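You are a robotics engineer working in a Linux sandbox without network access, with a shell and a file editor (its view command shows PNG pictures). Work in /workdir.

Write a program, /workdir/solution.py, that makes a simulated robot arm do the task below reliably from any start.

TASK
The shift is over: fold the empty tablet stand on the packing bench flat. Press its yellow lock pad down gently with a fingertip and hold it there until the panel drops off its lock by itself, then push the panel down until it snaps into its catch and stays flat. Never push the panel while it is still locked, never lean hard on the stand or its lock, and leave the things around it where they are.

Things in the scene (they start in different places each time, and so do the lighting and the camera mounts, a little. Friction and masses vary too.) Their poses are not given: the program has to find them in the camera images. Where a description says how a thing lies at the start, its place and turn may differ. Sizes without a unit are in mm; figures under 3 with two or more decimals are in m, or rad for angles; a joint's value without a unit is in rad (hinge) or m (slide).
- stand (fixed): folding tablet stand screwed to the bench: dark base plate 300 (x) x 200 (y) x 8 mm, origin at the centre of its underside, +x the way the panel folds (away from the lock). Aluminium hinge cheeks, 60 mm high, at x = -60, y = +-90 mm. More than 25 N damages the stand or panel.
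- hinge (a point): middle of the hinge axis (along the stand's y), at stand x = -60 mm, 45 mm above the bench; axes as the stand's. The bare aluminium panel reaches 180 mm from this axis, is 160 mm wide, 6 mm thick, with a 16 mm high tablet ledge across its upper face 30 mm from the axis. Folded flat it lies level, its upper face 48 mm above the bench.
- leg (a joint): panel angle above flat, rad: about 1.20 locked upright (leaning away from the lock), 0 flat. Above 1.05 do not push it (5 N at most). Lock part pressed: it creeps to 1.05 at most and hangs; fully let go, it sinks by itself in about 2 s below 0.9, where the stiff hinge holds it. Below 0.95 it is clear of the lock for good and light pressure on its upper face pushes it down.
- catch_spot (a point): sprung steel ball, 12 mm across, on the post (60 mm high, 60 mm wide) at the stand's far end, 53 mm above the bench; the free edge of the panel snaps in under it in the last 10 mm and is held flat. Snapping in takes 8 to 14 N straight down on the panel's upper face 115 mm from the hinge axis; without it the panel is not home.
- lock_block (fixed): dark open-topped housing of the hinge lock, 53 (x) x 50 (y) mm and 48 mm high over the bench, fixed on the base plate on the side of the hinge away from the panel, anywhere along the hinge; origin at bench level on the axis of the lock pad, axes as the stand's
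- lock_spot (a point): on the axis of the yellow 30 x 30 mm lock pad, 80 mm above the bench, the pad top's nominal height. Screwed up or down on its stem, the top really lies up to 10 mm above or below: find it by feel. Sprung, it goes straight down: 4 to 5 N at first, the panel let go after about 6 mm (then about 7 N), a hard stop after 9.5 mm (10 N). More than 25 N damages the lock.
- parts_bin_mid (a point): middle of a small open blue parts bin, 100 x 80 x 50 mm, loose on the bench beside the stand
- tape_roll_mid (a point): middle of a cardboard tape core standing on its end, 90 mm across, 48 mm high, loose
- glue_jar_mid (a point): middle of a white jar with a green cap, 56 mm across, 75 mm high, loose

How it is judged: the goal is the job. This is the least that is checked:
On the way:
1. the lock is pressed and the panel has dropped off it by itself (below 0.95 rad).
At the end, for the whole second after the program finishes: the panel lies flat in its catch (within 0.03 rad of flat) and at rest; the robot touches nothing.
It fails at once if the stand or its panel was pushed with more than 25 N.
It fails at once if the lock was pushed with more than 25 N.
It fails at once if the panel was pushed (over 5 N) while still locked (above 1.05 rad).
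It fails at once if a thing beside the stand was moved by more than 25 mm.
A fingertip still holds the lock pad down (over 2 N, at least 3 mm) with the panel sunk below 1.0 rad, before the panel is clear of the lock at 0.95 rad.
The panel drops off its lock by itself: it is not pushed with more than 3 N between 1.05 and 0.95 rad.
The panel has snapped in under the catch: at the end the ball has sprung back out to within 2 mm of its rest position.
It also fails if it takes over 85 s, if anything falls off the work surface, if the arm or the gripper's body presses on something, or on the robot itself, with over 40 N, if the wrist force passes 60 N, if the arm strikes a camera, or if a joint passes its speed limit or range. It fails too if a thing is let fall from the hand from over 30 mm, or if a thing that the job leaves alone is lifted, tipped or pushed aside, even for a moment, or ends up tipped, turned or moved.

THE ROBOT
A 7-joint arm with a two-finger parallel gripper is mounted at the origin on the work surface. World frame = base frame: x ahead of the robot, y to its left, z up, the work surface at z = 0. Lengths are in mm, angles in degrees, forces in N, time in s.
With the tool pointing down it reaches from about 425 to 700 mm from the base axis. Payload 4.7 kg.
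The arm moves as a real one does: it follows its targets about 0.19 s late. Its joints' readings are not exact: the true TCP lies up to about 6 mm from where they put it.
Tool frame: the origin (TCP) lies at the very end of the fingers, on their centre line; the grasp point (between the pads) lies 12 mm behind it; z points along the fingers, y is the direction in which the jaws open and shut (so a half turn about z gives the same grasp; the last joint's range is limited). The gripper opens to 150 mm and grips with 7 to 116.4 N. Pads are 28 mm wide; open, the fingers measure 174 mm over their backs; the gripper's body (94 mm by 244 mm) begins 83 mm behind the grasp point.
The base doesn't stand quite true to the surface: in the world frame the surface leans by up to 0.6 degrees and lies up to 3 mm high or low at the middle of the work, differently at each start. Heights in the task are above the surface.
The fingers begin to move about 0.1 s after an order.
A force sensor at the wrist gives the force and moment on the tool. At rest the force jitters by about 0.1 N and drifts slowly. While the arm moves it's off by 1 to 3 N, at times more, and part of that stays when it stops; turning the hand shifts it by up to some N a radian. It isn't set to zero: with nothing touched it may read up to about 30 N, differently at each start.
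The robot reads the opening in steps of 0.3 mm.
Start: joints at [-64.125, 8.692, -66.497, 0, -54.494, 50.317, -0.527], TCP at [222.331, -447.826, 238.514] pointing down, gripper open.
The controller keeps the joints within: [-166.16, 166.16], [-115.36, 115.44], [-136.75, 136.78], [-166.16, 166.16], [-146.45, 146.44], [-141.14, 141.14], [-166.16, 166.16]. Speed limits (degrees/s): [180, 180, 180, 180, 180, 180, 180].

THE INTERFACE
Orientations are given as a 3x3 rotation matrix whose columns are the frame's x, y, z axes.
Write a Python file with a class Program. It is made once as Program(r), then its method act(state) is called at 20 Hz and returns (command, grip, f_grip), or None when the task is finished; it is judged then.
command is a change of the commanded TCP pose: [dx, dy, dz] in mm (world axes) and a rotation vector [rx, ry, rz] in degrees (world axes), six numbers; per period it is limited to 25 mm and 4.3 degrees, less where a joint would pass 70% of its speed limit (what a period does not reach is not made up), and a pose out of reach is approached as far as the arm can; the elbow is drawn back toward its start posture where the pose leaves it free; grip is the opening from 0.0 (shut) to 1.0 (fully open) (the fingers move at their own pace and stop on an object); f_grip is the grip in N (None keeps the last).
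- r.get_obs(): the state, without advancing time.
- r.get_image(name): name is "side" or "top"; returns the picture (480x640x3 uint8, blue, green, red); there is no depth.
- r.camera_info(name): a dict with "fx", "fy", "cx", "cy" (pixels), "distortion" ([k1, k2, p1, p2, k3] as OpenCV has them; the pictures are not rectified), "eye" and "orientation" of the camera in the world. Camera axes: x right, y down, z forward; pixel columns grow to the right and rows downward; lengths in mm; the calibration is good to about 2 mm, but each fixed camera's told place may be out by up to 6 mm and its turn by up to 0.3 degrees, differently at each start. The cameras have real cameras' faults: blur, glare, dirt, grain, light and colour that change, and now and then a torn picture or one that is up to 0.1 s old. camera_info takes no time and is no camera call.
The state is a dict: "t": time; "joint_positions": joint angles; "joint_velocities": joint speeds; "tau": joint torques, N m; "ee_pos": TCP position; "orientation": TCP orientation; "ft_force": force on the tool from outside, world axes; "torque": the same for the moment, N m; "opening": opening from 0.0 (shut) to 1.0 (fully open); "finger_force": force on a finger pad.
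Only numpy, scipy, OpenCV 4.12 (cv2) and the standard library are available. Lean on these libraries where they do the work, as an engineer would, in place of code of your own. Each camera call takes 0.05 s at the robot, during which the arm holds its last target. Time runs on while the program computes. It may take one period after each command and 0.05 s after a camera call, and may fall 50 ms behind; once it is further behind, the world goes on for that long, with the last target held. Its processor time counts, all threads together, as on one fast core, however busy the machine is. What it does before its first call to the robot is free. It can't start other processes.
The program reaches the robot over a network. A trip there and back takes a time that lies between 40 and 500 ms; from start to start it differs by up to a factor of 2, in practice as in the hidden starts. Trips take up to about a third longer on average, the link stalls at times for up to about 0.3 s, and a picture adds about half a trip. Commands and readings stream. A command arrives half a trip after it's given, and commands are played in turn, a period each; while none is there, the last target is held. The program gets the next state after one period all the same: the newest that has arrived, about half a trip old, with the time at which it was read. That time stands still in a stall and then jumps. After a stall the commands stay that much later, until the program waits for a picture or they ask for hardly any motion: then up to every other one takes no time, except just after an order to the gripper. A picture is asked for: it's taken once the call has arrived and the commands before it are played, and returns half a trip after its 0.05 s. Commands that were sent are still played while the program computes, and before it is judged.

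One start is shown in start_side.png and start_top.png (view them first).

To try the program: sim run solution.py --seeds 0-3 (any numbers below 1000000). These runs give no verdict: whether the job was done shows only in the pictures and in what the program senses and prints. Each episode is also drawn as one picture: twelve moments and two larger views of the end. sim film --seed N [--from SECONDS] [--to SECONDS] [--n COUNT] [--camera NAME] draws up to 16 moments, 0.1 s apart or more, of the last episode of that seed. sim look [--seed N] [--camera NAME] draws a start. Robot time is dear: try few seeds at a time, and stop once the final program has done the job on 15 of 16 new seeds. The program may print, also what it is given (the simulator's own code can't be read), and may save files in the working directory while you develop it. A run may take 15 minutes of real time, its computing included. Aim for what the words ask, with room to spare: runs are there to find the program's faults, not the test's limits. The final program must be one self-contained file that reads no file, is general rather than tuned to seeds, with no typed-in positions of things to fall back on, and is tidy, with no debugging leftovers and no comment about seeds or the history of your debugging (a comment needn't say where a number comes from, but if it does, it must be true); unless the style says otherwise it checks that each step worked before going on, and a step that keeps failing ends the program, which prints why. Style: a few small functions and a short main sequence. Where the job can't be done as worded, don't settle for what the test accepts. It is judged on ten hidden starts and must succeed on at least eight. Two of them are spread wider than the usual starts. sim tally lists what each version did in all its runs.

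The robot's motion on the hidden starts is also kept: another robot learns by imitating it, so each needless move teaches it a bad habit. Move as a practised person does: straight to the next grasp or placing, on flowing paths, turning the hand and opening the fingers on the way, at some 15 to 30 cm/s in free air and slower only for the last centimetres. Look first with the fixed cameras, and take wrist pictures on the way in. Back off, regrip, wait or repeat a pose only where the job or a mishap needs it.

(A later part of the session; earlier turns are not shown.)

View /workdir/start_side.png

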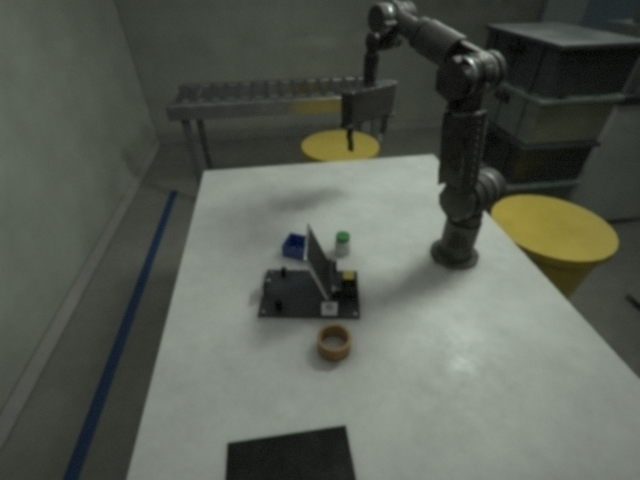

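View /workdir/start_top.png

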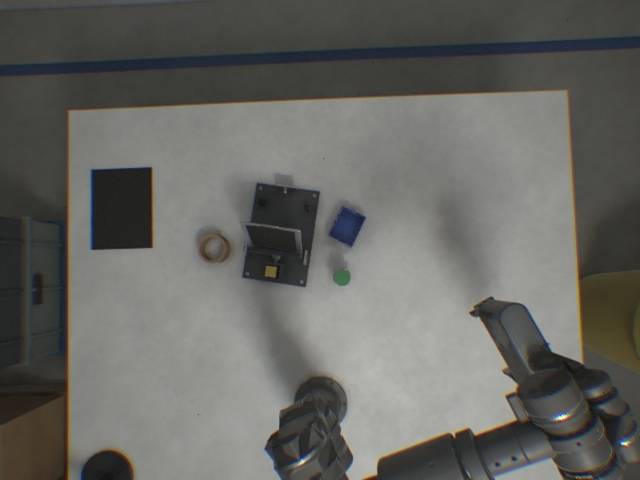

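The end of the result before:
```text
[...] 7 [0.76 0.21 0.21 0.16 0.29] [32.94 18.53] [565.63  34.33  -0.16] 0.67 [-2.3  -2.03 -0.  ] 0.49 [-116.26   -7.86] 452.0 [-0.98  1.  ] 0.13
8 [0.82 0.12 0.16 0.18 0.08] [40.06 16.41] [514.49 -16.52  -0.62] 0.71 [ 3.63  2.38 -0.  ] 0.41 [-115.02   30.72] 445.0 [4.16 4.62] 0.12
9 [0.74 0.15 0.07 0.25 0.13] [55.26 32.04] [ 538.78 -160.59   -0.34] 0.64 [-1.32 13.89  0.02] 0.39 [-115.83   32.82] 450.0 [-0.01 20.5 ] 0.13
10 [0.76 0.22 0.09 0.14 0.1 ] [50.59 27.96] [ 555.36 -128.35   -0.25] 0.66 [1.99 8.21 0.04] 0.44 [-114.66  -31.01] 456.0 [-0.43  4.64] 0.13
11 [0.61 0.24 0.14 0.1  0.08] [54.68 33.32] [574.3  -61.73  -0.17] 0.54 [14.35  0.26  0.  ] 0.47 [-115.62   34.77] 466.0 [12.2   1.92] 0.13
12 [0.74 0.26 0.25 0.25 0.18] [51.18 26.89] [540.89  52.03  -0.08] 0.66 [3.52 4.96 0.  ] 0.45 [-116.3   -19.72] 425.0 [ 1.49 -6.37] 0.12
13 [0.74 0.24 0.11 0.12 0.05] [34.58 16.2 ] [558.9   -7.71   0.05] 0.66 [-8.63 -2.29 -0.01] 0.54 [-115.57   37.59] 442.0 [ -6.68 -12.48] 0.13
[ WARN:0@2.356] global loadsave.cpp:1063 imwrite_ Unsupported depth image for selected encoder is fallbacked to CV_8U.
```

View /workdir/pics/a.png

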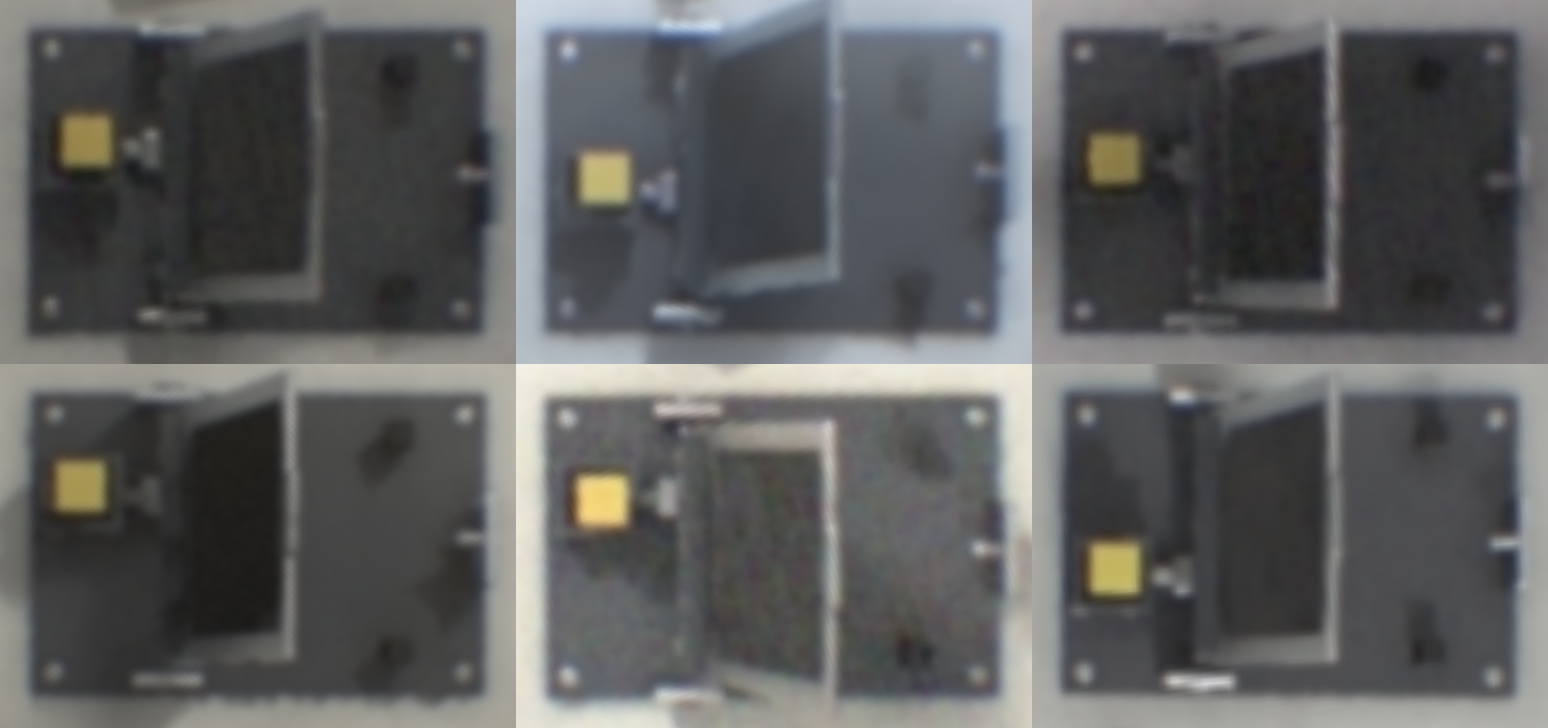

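```bash
cd /workdir; mkdir -p logs; (cat vis.py; cat <<'E'
import pickle,time
class Program:
    def __init__(s,r):
        s.r=r; s.log=[]; s.imgs=[]; s.g=s.main(); s.tag=''
    def act(s,st):
        s.st=st
        c=next(s.g,None)
        if c is None:
            pickle.dump((s.log,s.imgs,s.pose),open('/workdir/logs/x.pkl','wb')); return None
        s.log.append((s.tag,st,s.cmd.copy()))
        return c,0.0,40.0
    def snap(s):
        s.imgs.append({**{n:[s.r.get_image(n)] for n in('top','side')},**{n+'_info':s.r.camera_info(n) for n in('top','side')}})
    def go(s,p,T,rot=np.zeros(3)):
        n=int(T*20);u=np.linspace(0,1,n+1);w=np.diff(u*u*(3-2*u));d=p-s.cmd
        for k in w:
            s.cmd=s.cmd+d*k; yield np.r_[d*k,rot*k]
    def wait(s,T):
        for _ in range(int(T*20)): yield np.zeros(6)
    def main(s):
        top,side=View(s.r,'top'),View(s.r,'side')
        b=max(find_stand(top),key=lambda a:a[0]);p,_=fit_plate(top,b[2]);p2,_=fit_plate(side,p)
        pad=top.on_level(pad_px(top,b[3]),80); s.pose=pose=(p+p2)/2; pad[:2]+=(pose-p)[:2]
        s.cmd=s.st['ee_pos'].copy()
        Rg=Rotation.from_euler('z',pose[2]).as_matrix()@np.diag([-1,1,-1])
        rot=Rotation.from_matrix(Rg@s.st['orientation'].T).as_rotvec(degrees=True)
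        s.tag='fly';yield from s.go(np.r_[pad[:2],260],2.5,rot)
        yield from s.go(np.r_[pad[:2],110],1)
        s.tag='w';yield from s.wait(1.5)
        print(pad,s.st['ee_pos'],s.cmd,Rotation.from_matrix(Rg@s.st['orientation'].T).as_rotvec(degrees=True),s.st['joint_positions'])
        f0=s.st['ft_force'][2];s.tag='down'
        while s.st['ft_force'][2]-f0<11 and s.cmd[2]>45:
            v=.4 if s.st['ft_force'][2]-f0<3 else .15
            s.cmd[2]-=v;yield np.r_[0,0,-v,0,0,0]
        s.tag='hold'
        s.snap();yield from s.wait(1);s.snap();yield from s.wait(1);s.snap()
        s.tag='up';yield from s.go(s.cmd+[0,0,70],.7)
        P=lambda a:to_world(pose,[-60+140*np.cos(a)-3*np.sin(a)-14,0,45+140*np.sin(a)+3*np.cos(a)])
        yield from s.go(P(1.0),1.2);yield from s.wait(.8);f0=s.st['ft_force'][2];s.snap()
        s.tag='arc'
        for a in np.linspace(1,.2,60):
            d=P(a)-s.cmd;s.cmd=P(a);yield np.r_[d,0,0,0]
        s.tag='snap'
        while s.st['ft_force'][2]-f0<15 and s.cmd[2]>25:
            v=.2
            s.cmd[2]-=v;yield np.r_[0,0,-v,0,0,0]
        s.tag='hold2';yield from s.wait(.7)
        s.tag='off';yield from s.go(s.cmd+[0,0,70],.7);yield from s.wait(.7);s.snap()
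E
) > exp.py; sim run exp.py --seeds 2
cat > pl.py <<'E'
import pickle,numpy as np,sys
np.set_printoptions(precision=1,suppress=True,linewidth=200)
L=pickle.load(open(sys.argv[1],'rb'))[0]
for i,(tag,st,c) in enumerate(L):
    if i%int(sys.argv[2])==0: print(i,tag,'%.2f'%st['t'],c,st['ee_pos']-c,'%.1f'%st['ee_pos'][2],st['ft_force']-L[0][1]['ft_force'],'%.2f'%st['opening'])
E
python3 pl.py logs/x.pkl 3; python3 -c "import matplotlib"
```

```text
seed 2: ran (37.52 s, 0.09 s of it while the program computed)
  peaks (forces smoothed over 0.04 s; joint_speed as a share of its limit): {'wrist_N': 22.03, 'joint_speed': 0.28}
  printed:
    [481.40178197  76.44124921  80.        ] [480.57690395  70.35911364 118.8990874 ] [481.40178197  76.44124921 110.        ] [0.450507   1.15219999 0.24229973] [  8.357835     6.21823385 -85.09747728  -0.61596993 -51.32563683
      36.28556879  17.39275812]
seed 2 drawn, picture: /workdir/pics/film_15_2.png
1 run
0 fly 0.00 [ 223.7 -441.1  229.6] [-0.3 -0.6 -0. ] 229.5 [0. 0. 0.] 1.00
3 fly 0.69 [ 228.1 -432.3  230.1] [ -4.1 -10.2   0.4] 230.5 [ 0.7 -0.3  2.8] 1.00
6 fly 0.84 [ 237.2 -414.1  231.2] [-13.1 -28.4  -0.7] 230.4 [ 0.5 -0.9  3.1] 0.96
9 fly 0.99 [ 250.3 -387.9  232.7] [-25.6 -53.5   2.3] 235.0 [ 0.4 -0.9  3.8] 0.76
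12 fly 1.14 [ 266.7 -354.9  234.6] [-38.3 -75.2   3.9] 238.5 [-1.5 -2.6  3.7] 0.54
15 fly 1.29 [ 285.8 -316.5  236.9] [-42.3 -89.4   4. ] 240.9 [ 0.6 -2.9  2.8] 0.32
18 fly 1.44 [ 306.9 -274.1  239.4] [ -48.4 -102.4    3.6] 243.0 [ 0.2 -0.6  1.2] 0.10
21 fly 1.59 [ 329.3 -229.1  242. ] [ -52.7 -112.     3.3] 245.3 [0.5 1.1 2.4] 0.00
24 fly 1.74 [ 352.4 -182.7  244.8] [ -55.5 -118.3    3.1] 247.9 [-0.2 -1.7  2.2] 0.00
27 fly 1.89 [ 375.5 -136.2  247.5] [ -56.6 -121.1    3. ] 250.5 [ 0.2 -0.6  4.1] 0.00
30 fly 2.04 [398.  -91.2 250.1] [ -56.1 -120.5    3. ] 253.2 [ 0.3 -0.6  2.9] 0.00
33 fly 2.19 [419.1 -48.8 252.6] [ -54.  -116.6    2.2] 254.8 [1.1 2.  3. ] 0.00
36 fly 2.34 [438.2 -10.4 254.9] [ -54.3 -107.8    0.8] 255.7 [0.5 0.5 2.5] 0.00
39 fly 2.49 [454.6  22.6 256.8] [-50.4 -94.7   1.3] 258.1 [-0.1  0.4  2.5] 0.00
42 fly 2.64 [467.6  48.8 258.4] [-44.2 -80.3   2.2] 260.5 [0.2 0.2 1.8] 0.00
45 fly 2.79 [476.7  67.  259.4] [-36.4 -62.7   3.2] 262.7 [0.4 1.1 0.2] 0.00
48 fly 2.94 [481.1  75.8 260. ] [-26.8 -42.1   4.4] 264.3 [0.3 1.7 2.3] 0.00
51 fly 3.09 [481.4  76.4 255.8] [-16.3 -20.7  10. ] 265.8 [0.3 2.6 2.3] 0.00
54 fly 3.24 [481.4  76.4 236.6] [-6.4 -9.5 31. ] 267.6 [0.8 0.8 2.4] 0.00
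57 fly 3.39 [481.4  76.4 207.2] [-3.1 -6.6 59.3] 266.5 [0.3 0.9 2.2] 0.00
60 fly 3.54 [481.4  76.4 173.8] [-1.  -6.4 82.7] 256.5 [2.2 1.7 3.7] 0.00
63 fly 3.69 [481.4  76.4 142.4] [-1.1 -6.4 88. ] 230.4 [0.3 0.3 3.9] 0.00
66 fly 3.84 [481.4  76.4 119.1] [-1.1 -6.4 79.9] 199.0 [-0.2  1.1  3.7] 0.00
69 fly 3.99 [481.4  76.4 110. ] [-1.1 -6.5 59.2] 169.2 [1.  1.9 1.9] 0.00
72 w 4.14 [481.4  76.4 110. ] [-1.1 -6.5 34.1] 144.1 [-0.7  0.9  1.7] 0.00
75 w 4.29 [481.4  76.4 110. ] [-1.1 -6.5 17.4] 127.4 [0.5 1.4 1.2] 0.00
78 w 4.44 [481.4  76.4 110. ] [-0.8 -6.4 11.7] 121.7 [0.5 1.2 2.4] 0.00
81 w 4.59 [481.4  76.4 110. ] [-0.8 -6.4 10.1] 120.1 [0.2 1.2 2.8] 0.00
84 w 4.74 [481.4  76.4 110. ] [-0.9 -6.4  9.4] 119.4 [0.4 0.9 2.7] 0.00
87 w 4.89 [481.4  76.4 110. ] [-1.  -6.2  9.2] 119.2 [0.5 0.9 2.7] 0.00
90 w 5.04 [481.4  76.4 110. ] [-1.  -6.1  9. ] 119.0 [0.3 1.  2.5] 0.00
93 w 5.19 [481.4  76.4 110. ] [-1.  -6.1  9. ] 119.0 [0.7 0.9 2.6] 0.00
96 w 5.34 [481.4  76.4 110. ] [-0.9 -6.1  8.9] 118.9 [0.3 1.  2.8] 0.00
99 w 5.49 [481.4  76.4 110. ] [-0.8 -6.1  8.9] 118.9 [0.5 1.2 2.8] 0.00
102 down 5.64 [481.4  76.4 108.8] [-0.8 -6.1 10.1] 118.9 [0.4 1.2 2.9] 0.00
105 down 5.79 [481.4  76.4 107.6] [-0.7 -6.1 11.2] 118.8 [0.3 1.1 2.7] 0.00
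108 down 5.94 [481.4  76.4 106.4] [-1.  -6.1 11.8] 118.2 [-0.   1.1  2.8] 0.00
111 down 6.09 [481.4  76.4 105.2] [-1.5 -6.2 12.2] 117.4 [-0.   1.3  2.7] 0.00
114 down 6.24 [481.4  76.4 104. ] [-1.7 -6.2 12. ] 116.0 [0.3 0.8 2.4] 0.00
117 down 6.39 [481.4  76.4 102.8] [-1.3 -6.2 11.9] 114.7 [0.3 0.9 2.1] 0.00
120 down 6.54 [481.4  76.4 101.6] [-1.2 -6.1 11.9] 113.5 [0.5 0.7 2.6] 0.00
123 down 6.69 [481.4  76.4 100.4] [-1.2 -6.1 12. ] 112.4 [0.1 0.9 2.3] 0.00
126 down 6.84 [481.4  76.4  99.2] [-1.1 -6.1 12. ] 111.2 [0.6 1.1 2.7] 0.00
129 down 6.99 [481.4  76.4  98. ] [-1.1 -6.1 12. ] 110.0 [0.2 0.8 2.9] 0.00
132 down 7.14 [481.4  76.4  96.8] [-1.1 -6.1 12. ] 108.8 [0.7 1.1 2.9] 0.00
135 down 7.29 [481.4  76.4  95.6] [-1.1 -6.1 12. ] 107.6 [-0.3  0.8  2.9] 0.00
138 down 7.44 [481.4  76.4  94.4] [-1.1 -6.1 12. ] 106.4 [0.1 0.9 2.8] 0.00
141 down 7.59 [481.4  76.4  93.2] [-1.1 -6.1 12. ] 105.2 [0.1 1.  3. ] 0.00
144 down 7.74 [481.4  76.4  92. ] [-1.1 -6.1 12. ] 104.0 [0.1 0.9 2.3] 0.00
147 down 7.89 [481.4  76.4  90.8] [-1.1 -6.1 12. ] 102.8 [0.1 0.5 2.4] 0.00
150 down 8.04 [481.4  76.4  89.6] [-1.1 -6.1 12. ] 101.6 [0.3 1.2 2.7] 0.00
153 down 8.19 [481.4  76.4  88.4] [-1.1 -5.9 12. ] 100.4 [0.6 0.9 2.6] 0.00
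156 down 8.34 [481.4  76.4  87.2] [-1.2 -5.6 12. ] 99.2 [0.  1.2 2.6] 0.00
159 down 8.49 [481.4  76.4  86. ] [-1.2 -5.7 12. ] 98.0 [0.7 0.5 2.4] 0.00
162 down 8.64 [481.4  76.4  84.8] [-1.1 -5.7 12. ] 96.8 [0.5 0.2 2.5] 0.00
165 down 8.79 [481.4  76.4  83.6] [-1.2 -5.7 12. ] 95.6 [0.4 0.8 2.8] 0.00
168 down 8.94 [481.4  76.4  82.4] [-1.1 -5.7 12. ] 94.4 [0.4 0.8 2.4] 0.00
171 down 9.09 [481.4  76.4  81.2] [-1.2 -5.7 12. ] 93.2 [0.2 0.7 2.6] 0.00
174 down 9.24 [481.4  76.4  80. ] [-1.1 -5.9 12. ] 92.0 [0.4 0.8 2.2] 0.00
177 down 9.39 [481.4  76.4  78.8] [-1.1 -6.  12. ] 90.8 [0.4 0.8 2.8] 0.00
180 down 9.54 [481.4  76.4  77.6] [-1.1 -6.  12. ] 89.6 [0.1 0.5 2.3] 0.00
183 down 9.69 [481.4  76.4  76.4] [-1.1 -6.  12. ] 88.4 [0.3 0.8 2.7] 0.00
186 down 9.84 [481.4  76.4  75.2] [-1.1 -6.  12. ] 87.2 [0.1 0.8 2.7] 0.00
189 down 9.99 [481.4  76.4  74. ] [-1.1 -6.  12. ] 86.0 [0.1 1.  2.7] 0.00
192 down 10.14 [481.4  76.4  72.8] [-1.1 -6.  12. ] 84.8 [0.3 1.  2.2] 0.00
195 down 10.29 [481.4  76.4  72.1] [-1.1 -5.9 12.2] 84.3 [-0.2  0.8  6.6] 0.00
198 down 10.44 [481.4  76.4  71.6] [-1.1 -5.9 11.6] 83.3 [-0.1  1.   7.5] 0.00
201 down 10.59 [481.4  76.4  71.2] [-1.1 -5.9 11.3] 82.5 [-0.5  1.   7.9] 0.00
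204 down 10.74 [481.4  76.4  70.7] [-1.1 -5.9 11.1] 81.9 [-0.3  1.4  7.4] 0.00
207 down 10.89 [481.4  76.4  70.3] [-1.1 -5.9 11.1] 81.4 [-0.2  0.9  7.7] 0.00
210 down 11.04 [481.4  76.4  69.8] [-1.  -5.9 11. ] 80.9 [-0.1  1.1  7.5] 0.00
213 down 11.19 [481.4  76.4  69.4] [-1.  -5.9 11. ] 80.4 [-0.1  0.9  7.6] 0.00
216 down 11.34 [481.4  76.4  68.9] [-1.  -5.9 11.1] 80.0 [-0.3  1.   7.5] 0.00
219 down 11.49 [481.4  76.4  68.5] [-1.  -5.9 11.1] 79.6 [-0.5  0.9  7.7] 0.00
222 down 11.64 [481.4  76.4  68. ] [-1.  -5.9 11.2] 79.2 [-0.5  1.4  8.2] 0.00
225 down 11.79 [481.4  76.4  67.6] [-1.  -5.9 11.3] 78.9 [-0.5  1.2  9.6] 0.00
228 down 11.94 [481.4  76.4  67.1] [-1.  -5.9 11.4] 78.6 [-0.5  0.9  9.8] 0.00
231 down 12.09 [481.4  76.4  66.7] [-1.  -5.9 11.5] 78.2 [-0.6  1.1  9.9] 0.00
234 down 12.24 [481.4  76.4  66.2] [-1.  -5.9 11.5] 77.8 [-0.5  1.1  9.9] 0.00
237 down 12.39 [481.4  76.4  65.8] [-1.  -5.9 11.5] 77.3 [-0.7  1.1 10.4] 0.00
240 down 12.54 [481.4  76.4  65.3] [-1.  -5.9 11.6] 76.9 [-0.8  1.1 10.6] 0.00
243 down 12.69 [481.4  76.4  64.9] [-0.9 -5.9 11.6] 76.5 [-0.9  0.9 11. ] 0.00
246 down 12.84 [481.4  76.4  64.4] [-0.9 -5.9 11.7] 76.1 [-0.8  1.3 11.1] 0.00
249 down 12.99 [481.4  76.4  64. ] [-0.9 -5.9 11.7] 75.7 [-1.   1.  11.5] 0.00
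252 down 13.14 [481.4  76.4  63.5] [-0.9 -5.9 11.8] 75.3 [-1.1  1.2 11.6] 0.00
255 down 13.29 [481.4  76.4  63.1] [-0.9 -5.9 11.8] 74.9 [-1.4  1.6 13.1] 0.00
258 hold 13.97 [481.4  76.4  62.9] [-0.8 -5.8 11.9] 74.9 [-2.5  1.2 18.4] 0.00
261 hold 14.12 [481.4  76.4  62.9] [-0.8 -5.8 11.9] 74.9 [-2.6  1.3 18.1] 0.00
264 hold 14.27 [481.4  76.4  62.9] [-0.8 -5.8 11.9] 74.9 [-2.6  1.4 18.3] 0.00
267 hold 14.42 [481.4  76.4  62.9] [-0.8 -5.8 11.9] 74.9 [-2.3  1.4 18.2] 0.00
270 hold 14.57 [481.4  76.4  62.9] [-0.9 -5.8 11.9] 74.9 [-2.3  1.3 18.2] 0.00
273 hold 14.72 [481.4  76.4  62.9] [-0.8 -5.8 11.9] 74.9 [-2.2  1.3 18.3] 0.00
276 hold 14.87 [481.4  76.4  62.9] [-0.9 -5.8 11.9] 74.9 [-2.3  1.3 18.4] 0.00
279 hold 15.53 [481.4  76.4  62.9] [-0.9 -5.8 11.9] 74.9 [-2.6  1.3 18.6] 0.00
282 hold 15.68 [481.4  76.4  62.9] [-0.8 -5.8 11.9] 74.9 [-2.3  1.3 18.5] 0.00
285 hold 15.83 [481.4  76.4  62.9] [-0.8 -5.8 11.9] 74.9 [-2.4  1.3 18.6] 0.00
288 hold 15.98 [481.4  76.4  62.9] [-0.8 -5.8 11.9] 74.9 [-2.4  1.4 18.4] 0.00
291 hold 16.13 [481.4  76.4  62.9] [-0.8 -5.8 11.9] 74.9 [-2.4  1.3 18.5] 0.00
294 hold 16.28 [481.4  76.4  62.9] [-0.8 -5.8 11.9] 74.9 [-2.4  1.5 18.3] 0.00
297 up 16.43 [481.4  76.4  64. ] [-0.9 -5.8 10.9] 74.9 [-2.4  1.2 18.5] 0.00
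300 up 17.10 [481.4  76.4  76.8] [-0.9 -5.8 -2. ] 74.9 [-2.5  1.4 18.4] 0.00
303 up 17.25 [481.4  76.4  97.9] [ -0.9  -5.8 -23.1] 74.9 [-2.4  1.4 18.4] 0.00
306 up 17.40 [481.4  76.4 119.1] [ -1.1  -5.9 -43.3] 75.7 [0.5 1.6 8.3] 0.00
309 up 17.55 [481.4  76.4 131.9] [ -2.2  -6.1 -42.7] 89.2 [0.9 1.5 1.1] 0.00
312 up 17.70 [483.6  75.7 133.6] [ -5.3  -5.6 -20.6] 113.0 [0.2 0.3 2.2] 0.00
315 up 17.85 [493.9  72.2 136.5] [-13.5  -1.8  -4.4] 132.0 [-0.   1.3  4. ] 0.00
318 up 18.00 [510.2  66.7 141.1] [-29.1   3.7  -1.2] 139.9 [-0.3  1.3  1.7] 0.00
321 up 18.15 [530.1  60.1 146.7] [-42.4   8.1  -0.7] 146.0 [-0.   1.1  2.2] 0.00
324 up 18.30 [550.8  53.1 152.6] [-50.3  10.3  -3.7] 148.9 [-0.   1.6  2.9] 0.00
327 up 18.45 [569.8  46.7 158. ] [-51.5  10.5  -4.1] 153.8 [0.5 2.1 2.4] 0.00
330 up 18.60 [584.4  41.8 162.1] [-46.1   8.6  -2.7] 159.4 [0.2 0.8 1.8] 0.00
333 up 18.75 [592.1  39.2 164.3] [-34.3   4.5   0.5] 164.8 [0.9 1.5 2.6] 0.00
336 up 18.90 [592.6  39.  164.4] [-18.4  -1.1   4.9] 169.3 [0.8 0.9 2.1] 0.00
339 up 19.05 [592.6  39.  164.4] [-7.2 -4.8  7.7] 172.1 [0.  0.7 2.2] 0.00
342 up 19.20 [592.6  39.  164.4] [-2.2 -6.1  8.7] 173.2 [0.2 0.9 2.6] 0.00
345 up 19.35 [592.6  39.  164.4] [-1.5 -6.4  8.9] 173.4 [0.2 0.9 2.5] 0.00
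348 up 19.50 [592.6  39.  164.4] [-1.2 -6.5  9. ] 173.4 [0.4 1.  2.3] 0.00
351 arc 19.65 [592.6  39.  164.4] [-1.1 -6.5  9. ] 173.4 [0.3 1.1 2.3] 0.00
354 arc 20.32 [597.4  38.3 161.4] [-5.7 -5.4 12.1] 173.5 [0.1 1.2 2.5] 0.00
357 arc 20.47 [602.   37.6 158.1] [-10.4  -4.6  15.3] 173.4 [-0.   1.4  2.6] 0.00
360 arc 20.62 [606.4  36.9 154.6] [-13.3  -4.5  16.6] 171.3 [0.2 1.6 2.3] 0.00
363 arc 20.77 [610.8  36.2 151. ] [-12.6  -4.5  17.4] 168.4 [0.6 1.3 2.7] 0.00
366 arc 20.92 [615.   35.6 147.2] [-11.8  -4.5  17.9] 165.1 [0.3 1.1 3. ] 0.00
369 arc 21.07 [619.   34.9 143.2] [-11.5  -4.6  18.4] 161.6 [-0.1  1.6  2.8] 0.00
372 arc 21.22 [622.9  34.3 139.1] [-11.1  -4.6  18.9] 158.0 [-0.6  1.8  2.7] 0.00
375 arc 21.37 [626.6  33.8 134.8] [-10.7  -4.7  19.3] 154.1 [-0.1  1.2  2.5] 0.00
378 arc 21.52 [630.1  33.2 130.3] [-10.4  -4.8  19.7] 150.0 [0.5 1.  2.3] 0.00
381 arc 21.67 [633.4  32.7 125.8] [-10.3  -4.9  20.1] 145.8 [-0.4  1.1  3.3] 0.00
384 arc 21.82 [636.6  32.2 121. ] [-10.3  -4.8  20.4] 141.4 [0.7 0.8 2.4] 0.00
387 arc 21.97 [639.5  31.8 116.2] [-9.7 -4.7 20.7] 136.9 [-0.1  0.2  3. ] 0.00
390 arc 22.12 [642.3  31.3 111.2] [-8.8 -4.7 21.1] 132.3 [0.2 0.9 3.2] 0.00
393 arc 22.27 [644.9  31.  106.2] [-8.1 -4.8 21.3] 127.5 [0.1 0.6 2.7] 0.00
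396 arc 22.42 [647.2  30.6 101. ] [-7.5 -4.9 21.6] 122.6 [0.2 0.5 2.8] 0.00
399 arc 22.57 [649.4  30.3  95.7] [-6.9 -5.  21.9] 117.6 [0.3 0.5 2.4] 0.00
402 arc 22.72 [651.3  30.   90.4] [-6.4 -5.  22.3] 112.6 [-0.   1.3  3.6] 0.00
405 arc 22.87 [653.   29.7  84.9] [-5.7 -5.1 22.7] 107.6 [-0.2  0.9  3.4] 0.00
408 arc 23.02 [654.5  29.5  79.4] [-5.  -5.2 23.3] 102.8 [-1.   1.1  3.7] 0.00
411 snap 23.17 [655.4  29.3  75.6] [-3.  -5.3 22.8] 98.3 [-0.8  0.7  3.3] 0.00
414 snap 23.32 [655.4  29.3  75. ] [-0.  -5.5 19.2] 94.2 [-0.7  0.9  3.7] 0.00
417 snap 23.47 [655.4  29.3  74.4] [ 1.7 -5.8 14.2] 88.6 [0.5 0.6 3.5] 0.00
420 snap 23.62 [655.4  29.3  73.8] [ 2.6 -5.9 11.9] 85.7 [0.9 0.7 3.7] 0.00
423 snap 23.77 [655.4  29.3  73.2] [ 2.  -5.8 11.1] 84.3 [0.7 1.2 3.8] 0.00
426 snap 23.92 [655.4  29.3  72.6] [ 1.1 -5.9 10.8] 83.3 [0.6 0.6 3.9] 0.00
429 snap 24.07 [655.4  29.3  72. ] [-0.1 -5.9 10.6] 82.5 [0.7 1.  3.3] 0.00
432 snap 24.22 [655.4  29.3  71.4] [-0.6 -5.9 10.5] 81.9 [1.  1.2 3.7] 0.00
435 snap 24.37 [655.4  29.3  70.8] [-1.1 -5.9 10.5] 81.2 [0.8 0.8 3.5] 0.00
438 snap 24.52 [655.4  29.3  70.2] [-1.5 -6.  10.5] 80.6 [0.7 0.9 3.5] 0.00
441 snap 24.67 [655.4  29.3  69.6] [-1.9 -6.  10.5] 80.1 [0.8 0.4 3.6] 0.00
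444 snap 24.82 [655.4  29.3  69. ] [-2.3 -6.  10.5] 79.4 [0.2 0.9 3.6] 0.00
447 snap 24.97 [655.4  29.3  68.4] [-2.1 -6.  10.3] 78.7 [0.2 1.  3.4] 0.00
450 snap 25.12 [655.4  29.3  67.8] [-2.  -6.  10.4] 78.2 [0.2 0.7 3.2] 0.00
453 snap 25.27 [655.4  29.3  67.2] [-1.8 -6.  10.5] 77.6 [0.4 0.7 3.1] 0.00
456 snap 25.42 [655.4  29.3  66.6] [-1.7 -6.  10.5] 77.1 [0.  0.5 3.1] 0.00
459 snap 25.57 [655.4  29.3  66. ] [-1.6 -6.  10.5] 76.5 [-0.1  0.6  3.8] 0.00
462 snap 25.72 [655.4  29.3  65.4] [-1.5 -6.  10.5] 75.9 [0.1 0.1 3.6] 0.00
465 snap 25.87 [655.4  29.3  64.8] [-1.3 -6.1 10.5] 75.3 [0.5 0.3 3.4] 0.00
468 snap 26.02 [655.4  29.3  64.2] [-1.2 -6.1 10.5] 74.7 [0.3 1.  3.8] 0.00
471 snap 26.17 [655.4  29.3  63.6] [-1.1 -6.1 10.6] 74.1 [0.5 0.6 3.2] 0.00
474 snap 26.32 [655.4  29.3  63. ] [-1.  -6.1 10.6] 73.5 [0.3 0.7 3.2] 0.00
477 snap 26.47 [655.4  29.3  62.4] [-0.9 -6.2 10.6] 73.0 [0.4 0.8 3.5] 0.00
480 snap 26.62 [655.4  29.3  61.8] [-0.8 -6.2 10.6] 72.3 [0.4 0.3 3.3] 0.00
483 snap 26.77 [655.4  29.3  61.2] [-0.7 -6.2 10.6] 71.7 [0.3 0.1 3.8] 0.00
486 snap 26.92 [655.4  29.3  60.6] [-0.5 -6.2 10.6] 71.1 [0.1 0.3 3.6] 0.00
489 snap 27.07 [655.4  29.3  60. ] [-0.4 -6.2 10.6] 70.5 [0.3 0.5 3.4] 0.00
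492 snap 27.22 [655.4  29.3  59.4] [-0.4 -6.2 10.6] 70.0 [0.9 0.5 3.2] 0.00
495 snap 27.37 [655.4  29.3  58.8] [-0.7 -6.1 10.6] 69.4 [0.3 1.3 3.7] 0.00
498 snap 27.52 [655.4  29.3  58.2] [-0.9 -6.2 10.5] 68.7 [0.9 0.8 3.5] 0.00
501 snap 27.67 [655.4  29.3  57.6] [-1.  -6.2 10.6] 68.1 [1.1 0.8 3.8] 0.00
504 snap 27.82 [655.4  29.3  57. ] [-1.2 -6.2 10.5] 67.5 [0.9 0.9 3.7] 0.00
507 snap 27.97 [655.4  29.3  56.4] [-1.1 -6.2 10.5] 66.9 [0.9 1.1 3.9] 0.00
510 snap 28.12 [655.4  29.3  55.8] [-1.  -6.2 10.6] 66.3 [0.9 0.8 3.5] 0.00
513 snap 28.27 [655.4  29.3  55.2] [-0.9 -6.2 10.6] 65.8 [1.  0.9 3.7] 0.00
516 snap 28.42 [655.4  29.3  54.6] [-1.  -6.2 10.6] 65.1 [1.1 0.9 3.9] 0.00
519 snap 28.57 [655.4  29.3  54. ] [-1.  -6.2 10.6] 64.5 [1.2 0.6 3.7] 0.00
522 snap 28.72 [655.4  29.3  53.4] [-1.1 -6.2 10.6] 63.9 [1.7 0.4 3.6] 0.00
525 snap 28.87 [655.4  29.3  52.8] [-1.1 -6.2 10.5] 63.3 [1.7 0.8 3.9] 0.00
528 snap 29.02 [655.4  29.3  52.2] [-1.1 -6.2 10.6] 62.7 [1.  0.9 3.6] 0.00
531 snap 29.17 [655.4  29.3  51.6] [-1.1 -6.2 10.5] 62.1 [1.1 0.8 3.9] 0.00
534 snap 29.32 [655.4  29.3  51. ] [-1.1 -6.2 10.5] 61.5 [1.  0.6 3.5] 0.00
537 snap 29.47 [655.4  29.3  50.4] [-1.1 -6.2 10.5] 60.9 [1.2 0.5 4. ] 0.00
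540 snap 29.62 [655.4  29.3  49.8] [-1.1 -6.2 10.5] 60.3 [1.2 0.7 3.7] 0.00
543 snap 29.77 [655.4  29.3  49.2] [-1.  -6.2 11. ] 60.1 [0.1 0.8 6.3] 0.00
546 snap 29.92 [655.4  29.3  48.6] [-1.  -6.2 11.5] 60.1 [-0.4  0.7  7.9] 0.00
549 snap 30.07 [655.4  29.3  48. ] [-1.  -6.2 12. ] 60.0 [-0.2  0.7  9.4] 0.00
552 snap 30.22 [655.4  29.3  47.4] [-1.  -6.2 12.2] 59.5 [-0.4  1.   9.6] 0.00
555 snap 30.37 [655.4  29.3  46.8] [-0.9 -6.2 12.2] 58.9 [-0.2  0.8  9.5] 0.00
558 snap 30.52 [655.4  29.3  46.2] [-0.9 -6.2 12.1] 58.3 [-0.   0.8  9.2] 0.00
561 snap 30.67 [655.4  29.3  45.6] [-0.8 -6.2 12. ] 57.6 [0.  0.7 8.8] 0.00
564 snap 30.82 [655.4  29.3  45. ] [-0.7 -6.2 11.8] 56.7 [0.4 0.5 8. ] 0.00
567 snap 30.97 [655.4  29.3  44.4] [-0.7 -6.2 11.5] 55.8 [0.2 0.2 7. ] 0.00
570 snap 31.12 [655.4  29.3  43.8] [-0.6 -6.2 11.3] 55.0 [1.1 0.4 6. ] 0.00
573 snap 31.27 [655.4  29.3  43.2] [-0.6 -6.2 11. ] 54.2 [1.6 0.5 4.8] 0.00
576 snap 31.42 [655.4  29.3  42.6] [-0.6 -6.2 10.8] 53.3 [1.5 0.7 4.4] 0.00
579 snap 31.57 [655.4  29.3  42. ] [-2.  -6.2  9.9] 51.9 [-0.2  0.8  2.2] 0.00
582 snap 31.72 [655.4  29.3  41.4] [-2.  -6.2 10. ] 51.4 [0.4 1.1 2.6] 0.00
585 snap 31.87 [655.4  29.3  40.8] [-1.8 -6.2 10.3] 51.0 [0.3 1.3 2.5] 0.00
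588 snap 32.02 [655.4  29.3  40.2] [-1.4 -6.2 10.4] 50.6 [-0.2  1.2  2.6] 0.00
591 snap 32.17 [655.4  29.3  39.6] [-1.2 -6.1 10.5] 50.1 [0.1 1.4 2.4] 0.00
594 snap 32.32 [655.4  29.3  39. ] [-1.2 -6.1 10.5] 49.5 [0.3 1.3 2.4] 0.00
597 snap 32.47 [655.4  29.3  38.4] [-1.2 -6.1 10.9] 49.3 [-0.   1.   4.2] 0.00
600 snap 32.62 [655.4  29.3  37.8] [-1.2 -6.1 11.4] 49.2 [0.1 0.9 6.6] 0.00
603 snap 32.77 [655.4  29.3  37.2] [-1.2 -6.1 12. ] 49.2 [0.  1.  8.3] 0.00
606 snap 32.92 [655.4  29.3  36.6] [-1.2 -6.1 12.6] 49.1 [-0.3  0.9 10.1] 0.00
609 snap 33.07 [655.4  29.3  36. ] [-1.2 -6.1 13.1] 49.1 [ 0.1  1.  11.8] 0.00
612 snap 33.22 [655.4  29.3  35.4] [-1.2 -6.1 13.7] 49.0 [-0.1  1.  13.4] 0.00
615 snap 33.37 [655.4  29.3  34.8] [-1.2 -6.1 14.2] 49.0 [-0.4  0.9 15.4] 0.00
618 hold2 33.52 [655.4  29.3  34.4] [-1.2 -6.1 14.6] 49.0 [-0.9  0.8 17.7] 0.00
621 hold2 33.67 [655.4  29.3  34.4] [-1.2 -6.1 14.6] 48.9 [-1.7  1.1 19.9] 0.00
624 hold2 33.82 [655.4  29.3  34.4] [-1.2 -6.1 14.5] 48.9 [-2.   0.8 21.3] 0.00
627 hold2 33.97 [655.4  29.3  34.4] [-1.1 -6.1 14.5] 48.9 [-2.1  0.8 22. ] 0.00
630 hold2 34.12 [655.4  29.3  34.4] [-1.1 -6.1 14.5] 48.9 [-2.2  0.9 22.2] 0.00
633 off 34.27 [655.4  29.3  38.2] [-1.1 -6.1 10.6] 48.9 [-2.2  0.8 22. ] 0.00
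636 off 34.42 [655.4  29.3  54.8] [-1.1 -6.1 -5.9] 48.9 [-2.6  1.  22. ] 0.00
639 off 34.57 [655.4  29.3  76.8] [ -1.1  -6.1 -27.9] 48.9 [-2.2  0.8 22. ] 0.00
642 off 34.72 [655.4  29.3  96.1] [ -1.2  -6.1 -46.8] 49.3 [0.3 0.7 2.7] 0.00
645 off 34.87 [655.4  29.3 104.4] [ -8.   -6.4 -40.8] 63.6 [-3.5  0.1  2.9] 0.00
648 off 35.02 [655.4  29.3 104.4] [  0.1  -6.1 -14. ] 90.4 [-0.1  1.2  2.3] 0.00
651 off 35.17 [655.4  29.3 104.4] [ 0.4 -6.1  2.2] 106.5 [-0.1  1.2  3. ] 0.00
654 off 35.32 [655.4  29.3 104.4] [-0.8 -6.1  6.8] 111.2 [0.6 1.  2.7] 0.00
657 off 35.47 [655.4  29.3 104.4] [-1.2 -6.2  8. ] 112.3 [0.  0.9 2.2] 0.00
Traceback (most recent call last):
  File "<string>", line 1, in <module>
    import matplotlib
ModuleNotFoundError: No module named 'matplotlib'
```

View /workdir/pics/film_15_2.png

```bash
cd /workdir; python3 - <<'E'
import pickle,cv2,numpy as np,glob
L,I,p=pickle.load(open('logs/x.pkl','rb'))
cv2.imwrite('pics/a.png',np.vstack([np.hstack([cv2.resize(d[n][0][y:y+200,x:x+200],None,fx=1.8,fy=1.8) for d in I]) for n,x,y in(('top',180,130),('side',210,160))]))
np.set_printoptions(precision=1,suppress=True)
for f in sorted(glob.glob('data/*')):
    d=pickle.load(open(f,'rb'));print(d['obs']['ee_pos'],d['obs2']['ee_pos'],d['obs2']['t'])
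print(np.array([s['ft_force'][2]-L[0][1]['ft_force'][2] for _,s,_ in L[180:262]]))
print(np.array([s['t'] for _,s,_ in L[:10]]))
E
```

View /workdir/pics/a.png

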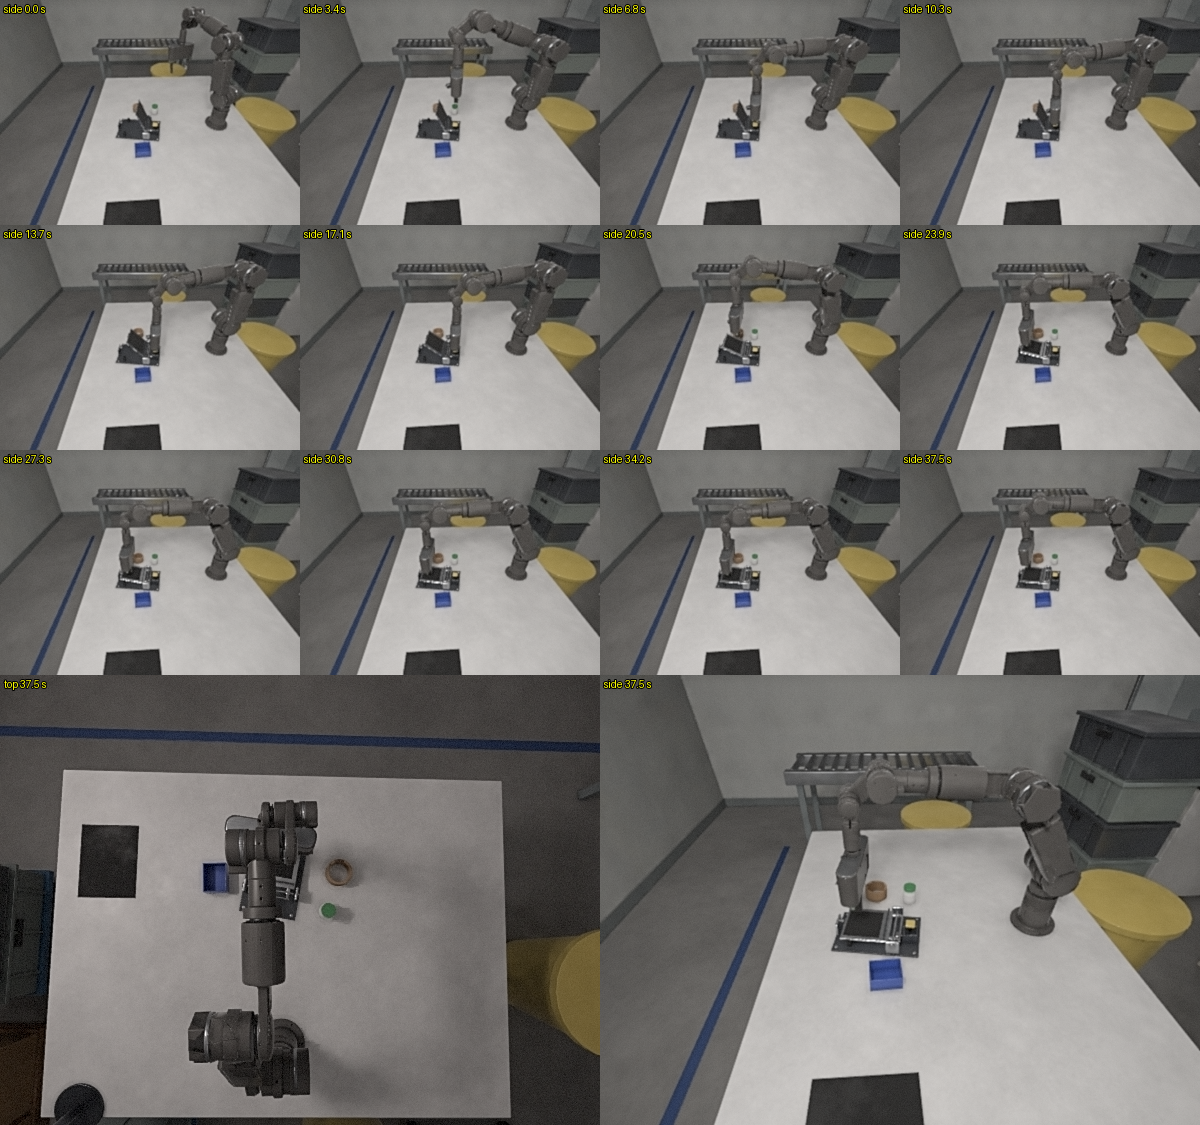

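```text
[ 222.8 -442.7  229.5] [ 223.1 -443.1  230.3] 2.1167
[ 219.6 -443.9  229.5] [ 219.9 -444.6  230.2] 2.075
[ 223.4 -441.7  229.5] [ 224.1 -442.6  230.5] 0.9583
[ 223.9 -444.4  234.6] [ 223.9 -444.5  234.8] 1.2333
[ 219.6 -444.   229.5] [ 220.  -444.7  230.4] 1.0917
[ 224.7 -441.8  229.5] [ 224.8 -442.2  230.3] 1.225
[ 219.6 -443.8  229.5] [ 219.9 -444.6  230.5] 0.975
[ 222.4 -447.   234.6] [ 222.5 -447.1  234.7] 1.0667
[ 224.4 -441.3  229.5] [ 224.8 -442.2  230.6] 0.8167
[ 219.6 -444.   229.5] [ 219.9 -444.6  230.4] 1.1333
[ 220.2 -443.8  229.5] [ 220.2 -444.2  230.1] 0.875
[ 222.1 -442.6  229.5] [ 222.4 -443.2  230.2] 0.8583
[ 224.2 -446.3  234.6] [ 224.3 -446.4  234.7] 1.05
[ 220.4 -443.9  229.5] [ 220.4 -444.3  230.1] 1.3333
[ 2.3  2.6  3.1  2.7  2.5  2.8  2.7  2.2  2.4  2.7  2.8  2.6  2.2  4.7
  6.6  6.6  7.2  7.3  7.5  7.3  7.6  7.9  7.6  7.9  7.4  7.6  7.4  7.7
  7.4  7.4  7.5  7.4  7.3  7.6  7.7  7.8  7.5  7.7  7.7  7.7  8.1  8.
  8.2  8.7  9.1  9.6  9.4  9.5  9.8 10.   9.8  9.9  9.7 10.   9.9  9.9
 10.1 10.4 10.3 10.3 10.6 10.4 11.  11.  11.  11.  11.1 11.3 11.4 11.5
 11.4 11.4 11.6 11.4 11.5 13.1 13.6 14.2 18.4 18.3 18.3 18.1]
[0.  0.6 0.6 0.7 0.7 0.8 0.8 0.9 0.9 1. ]
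```

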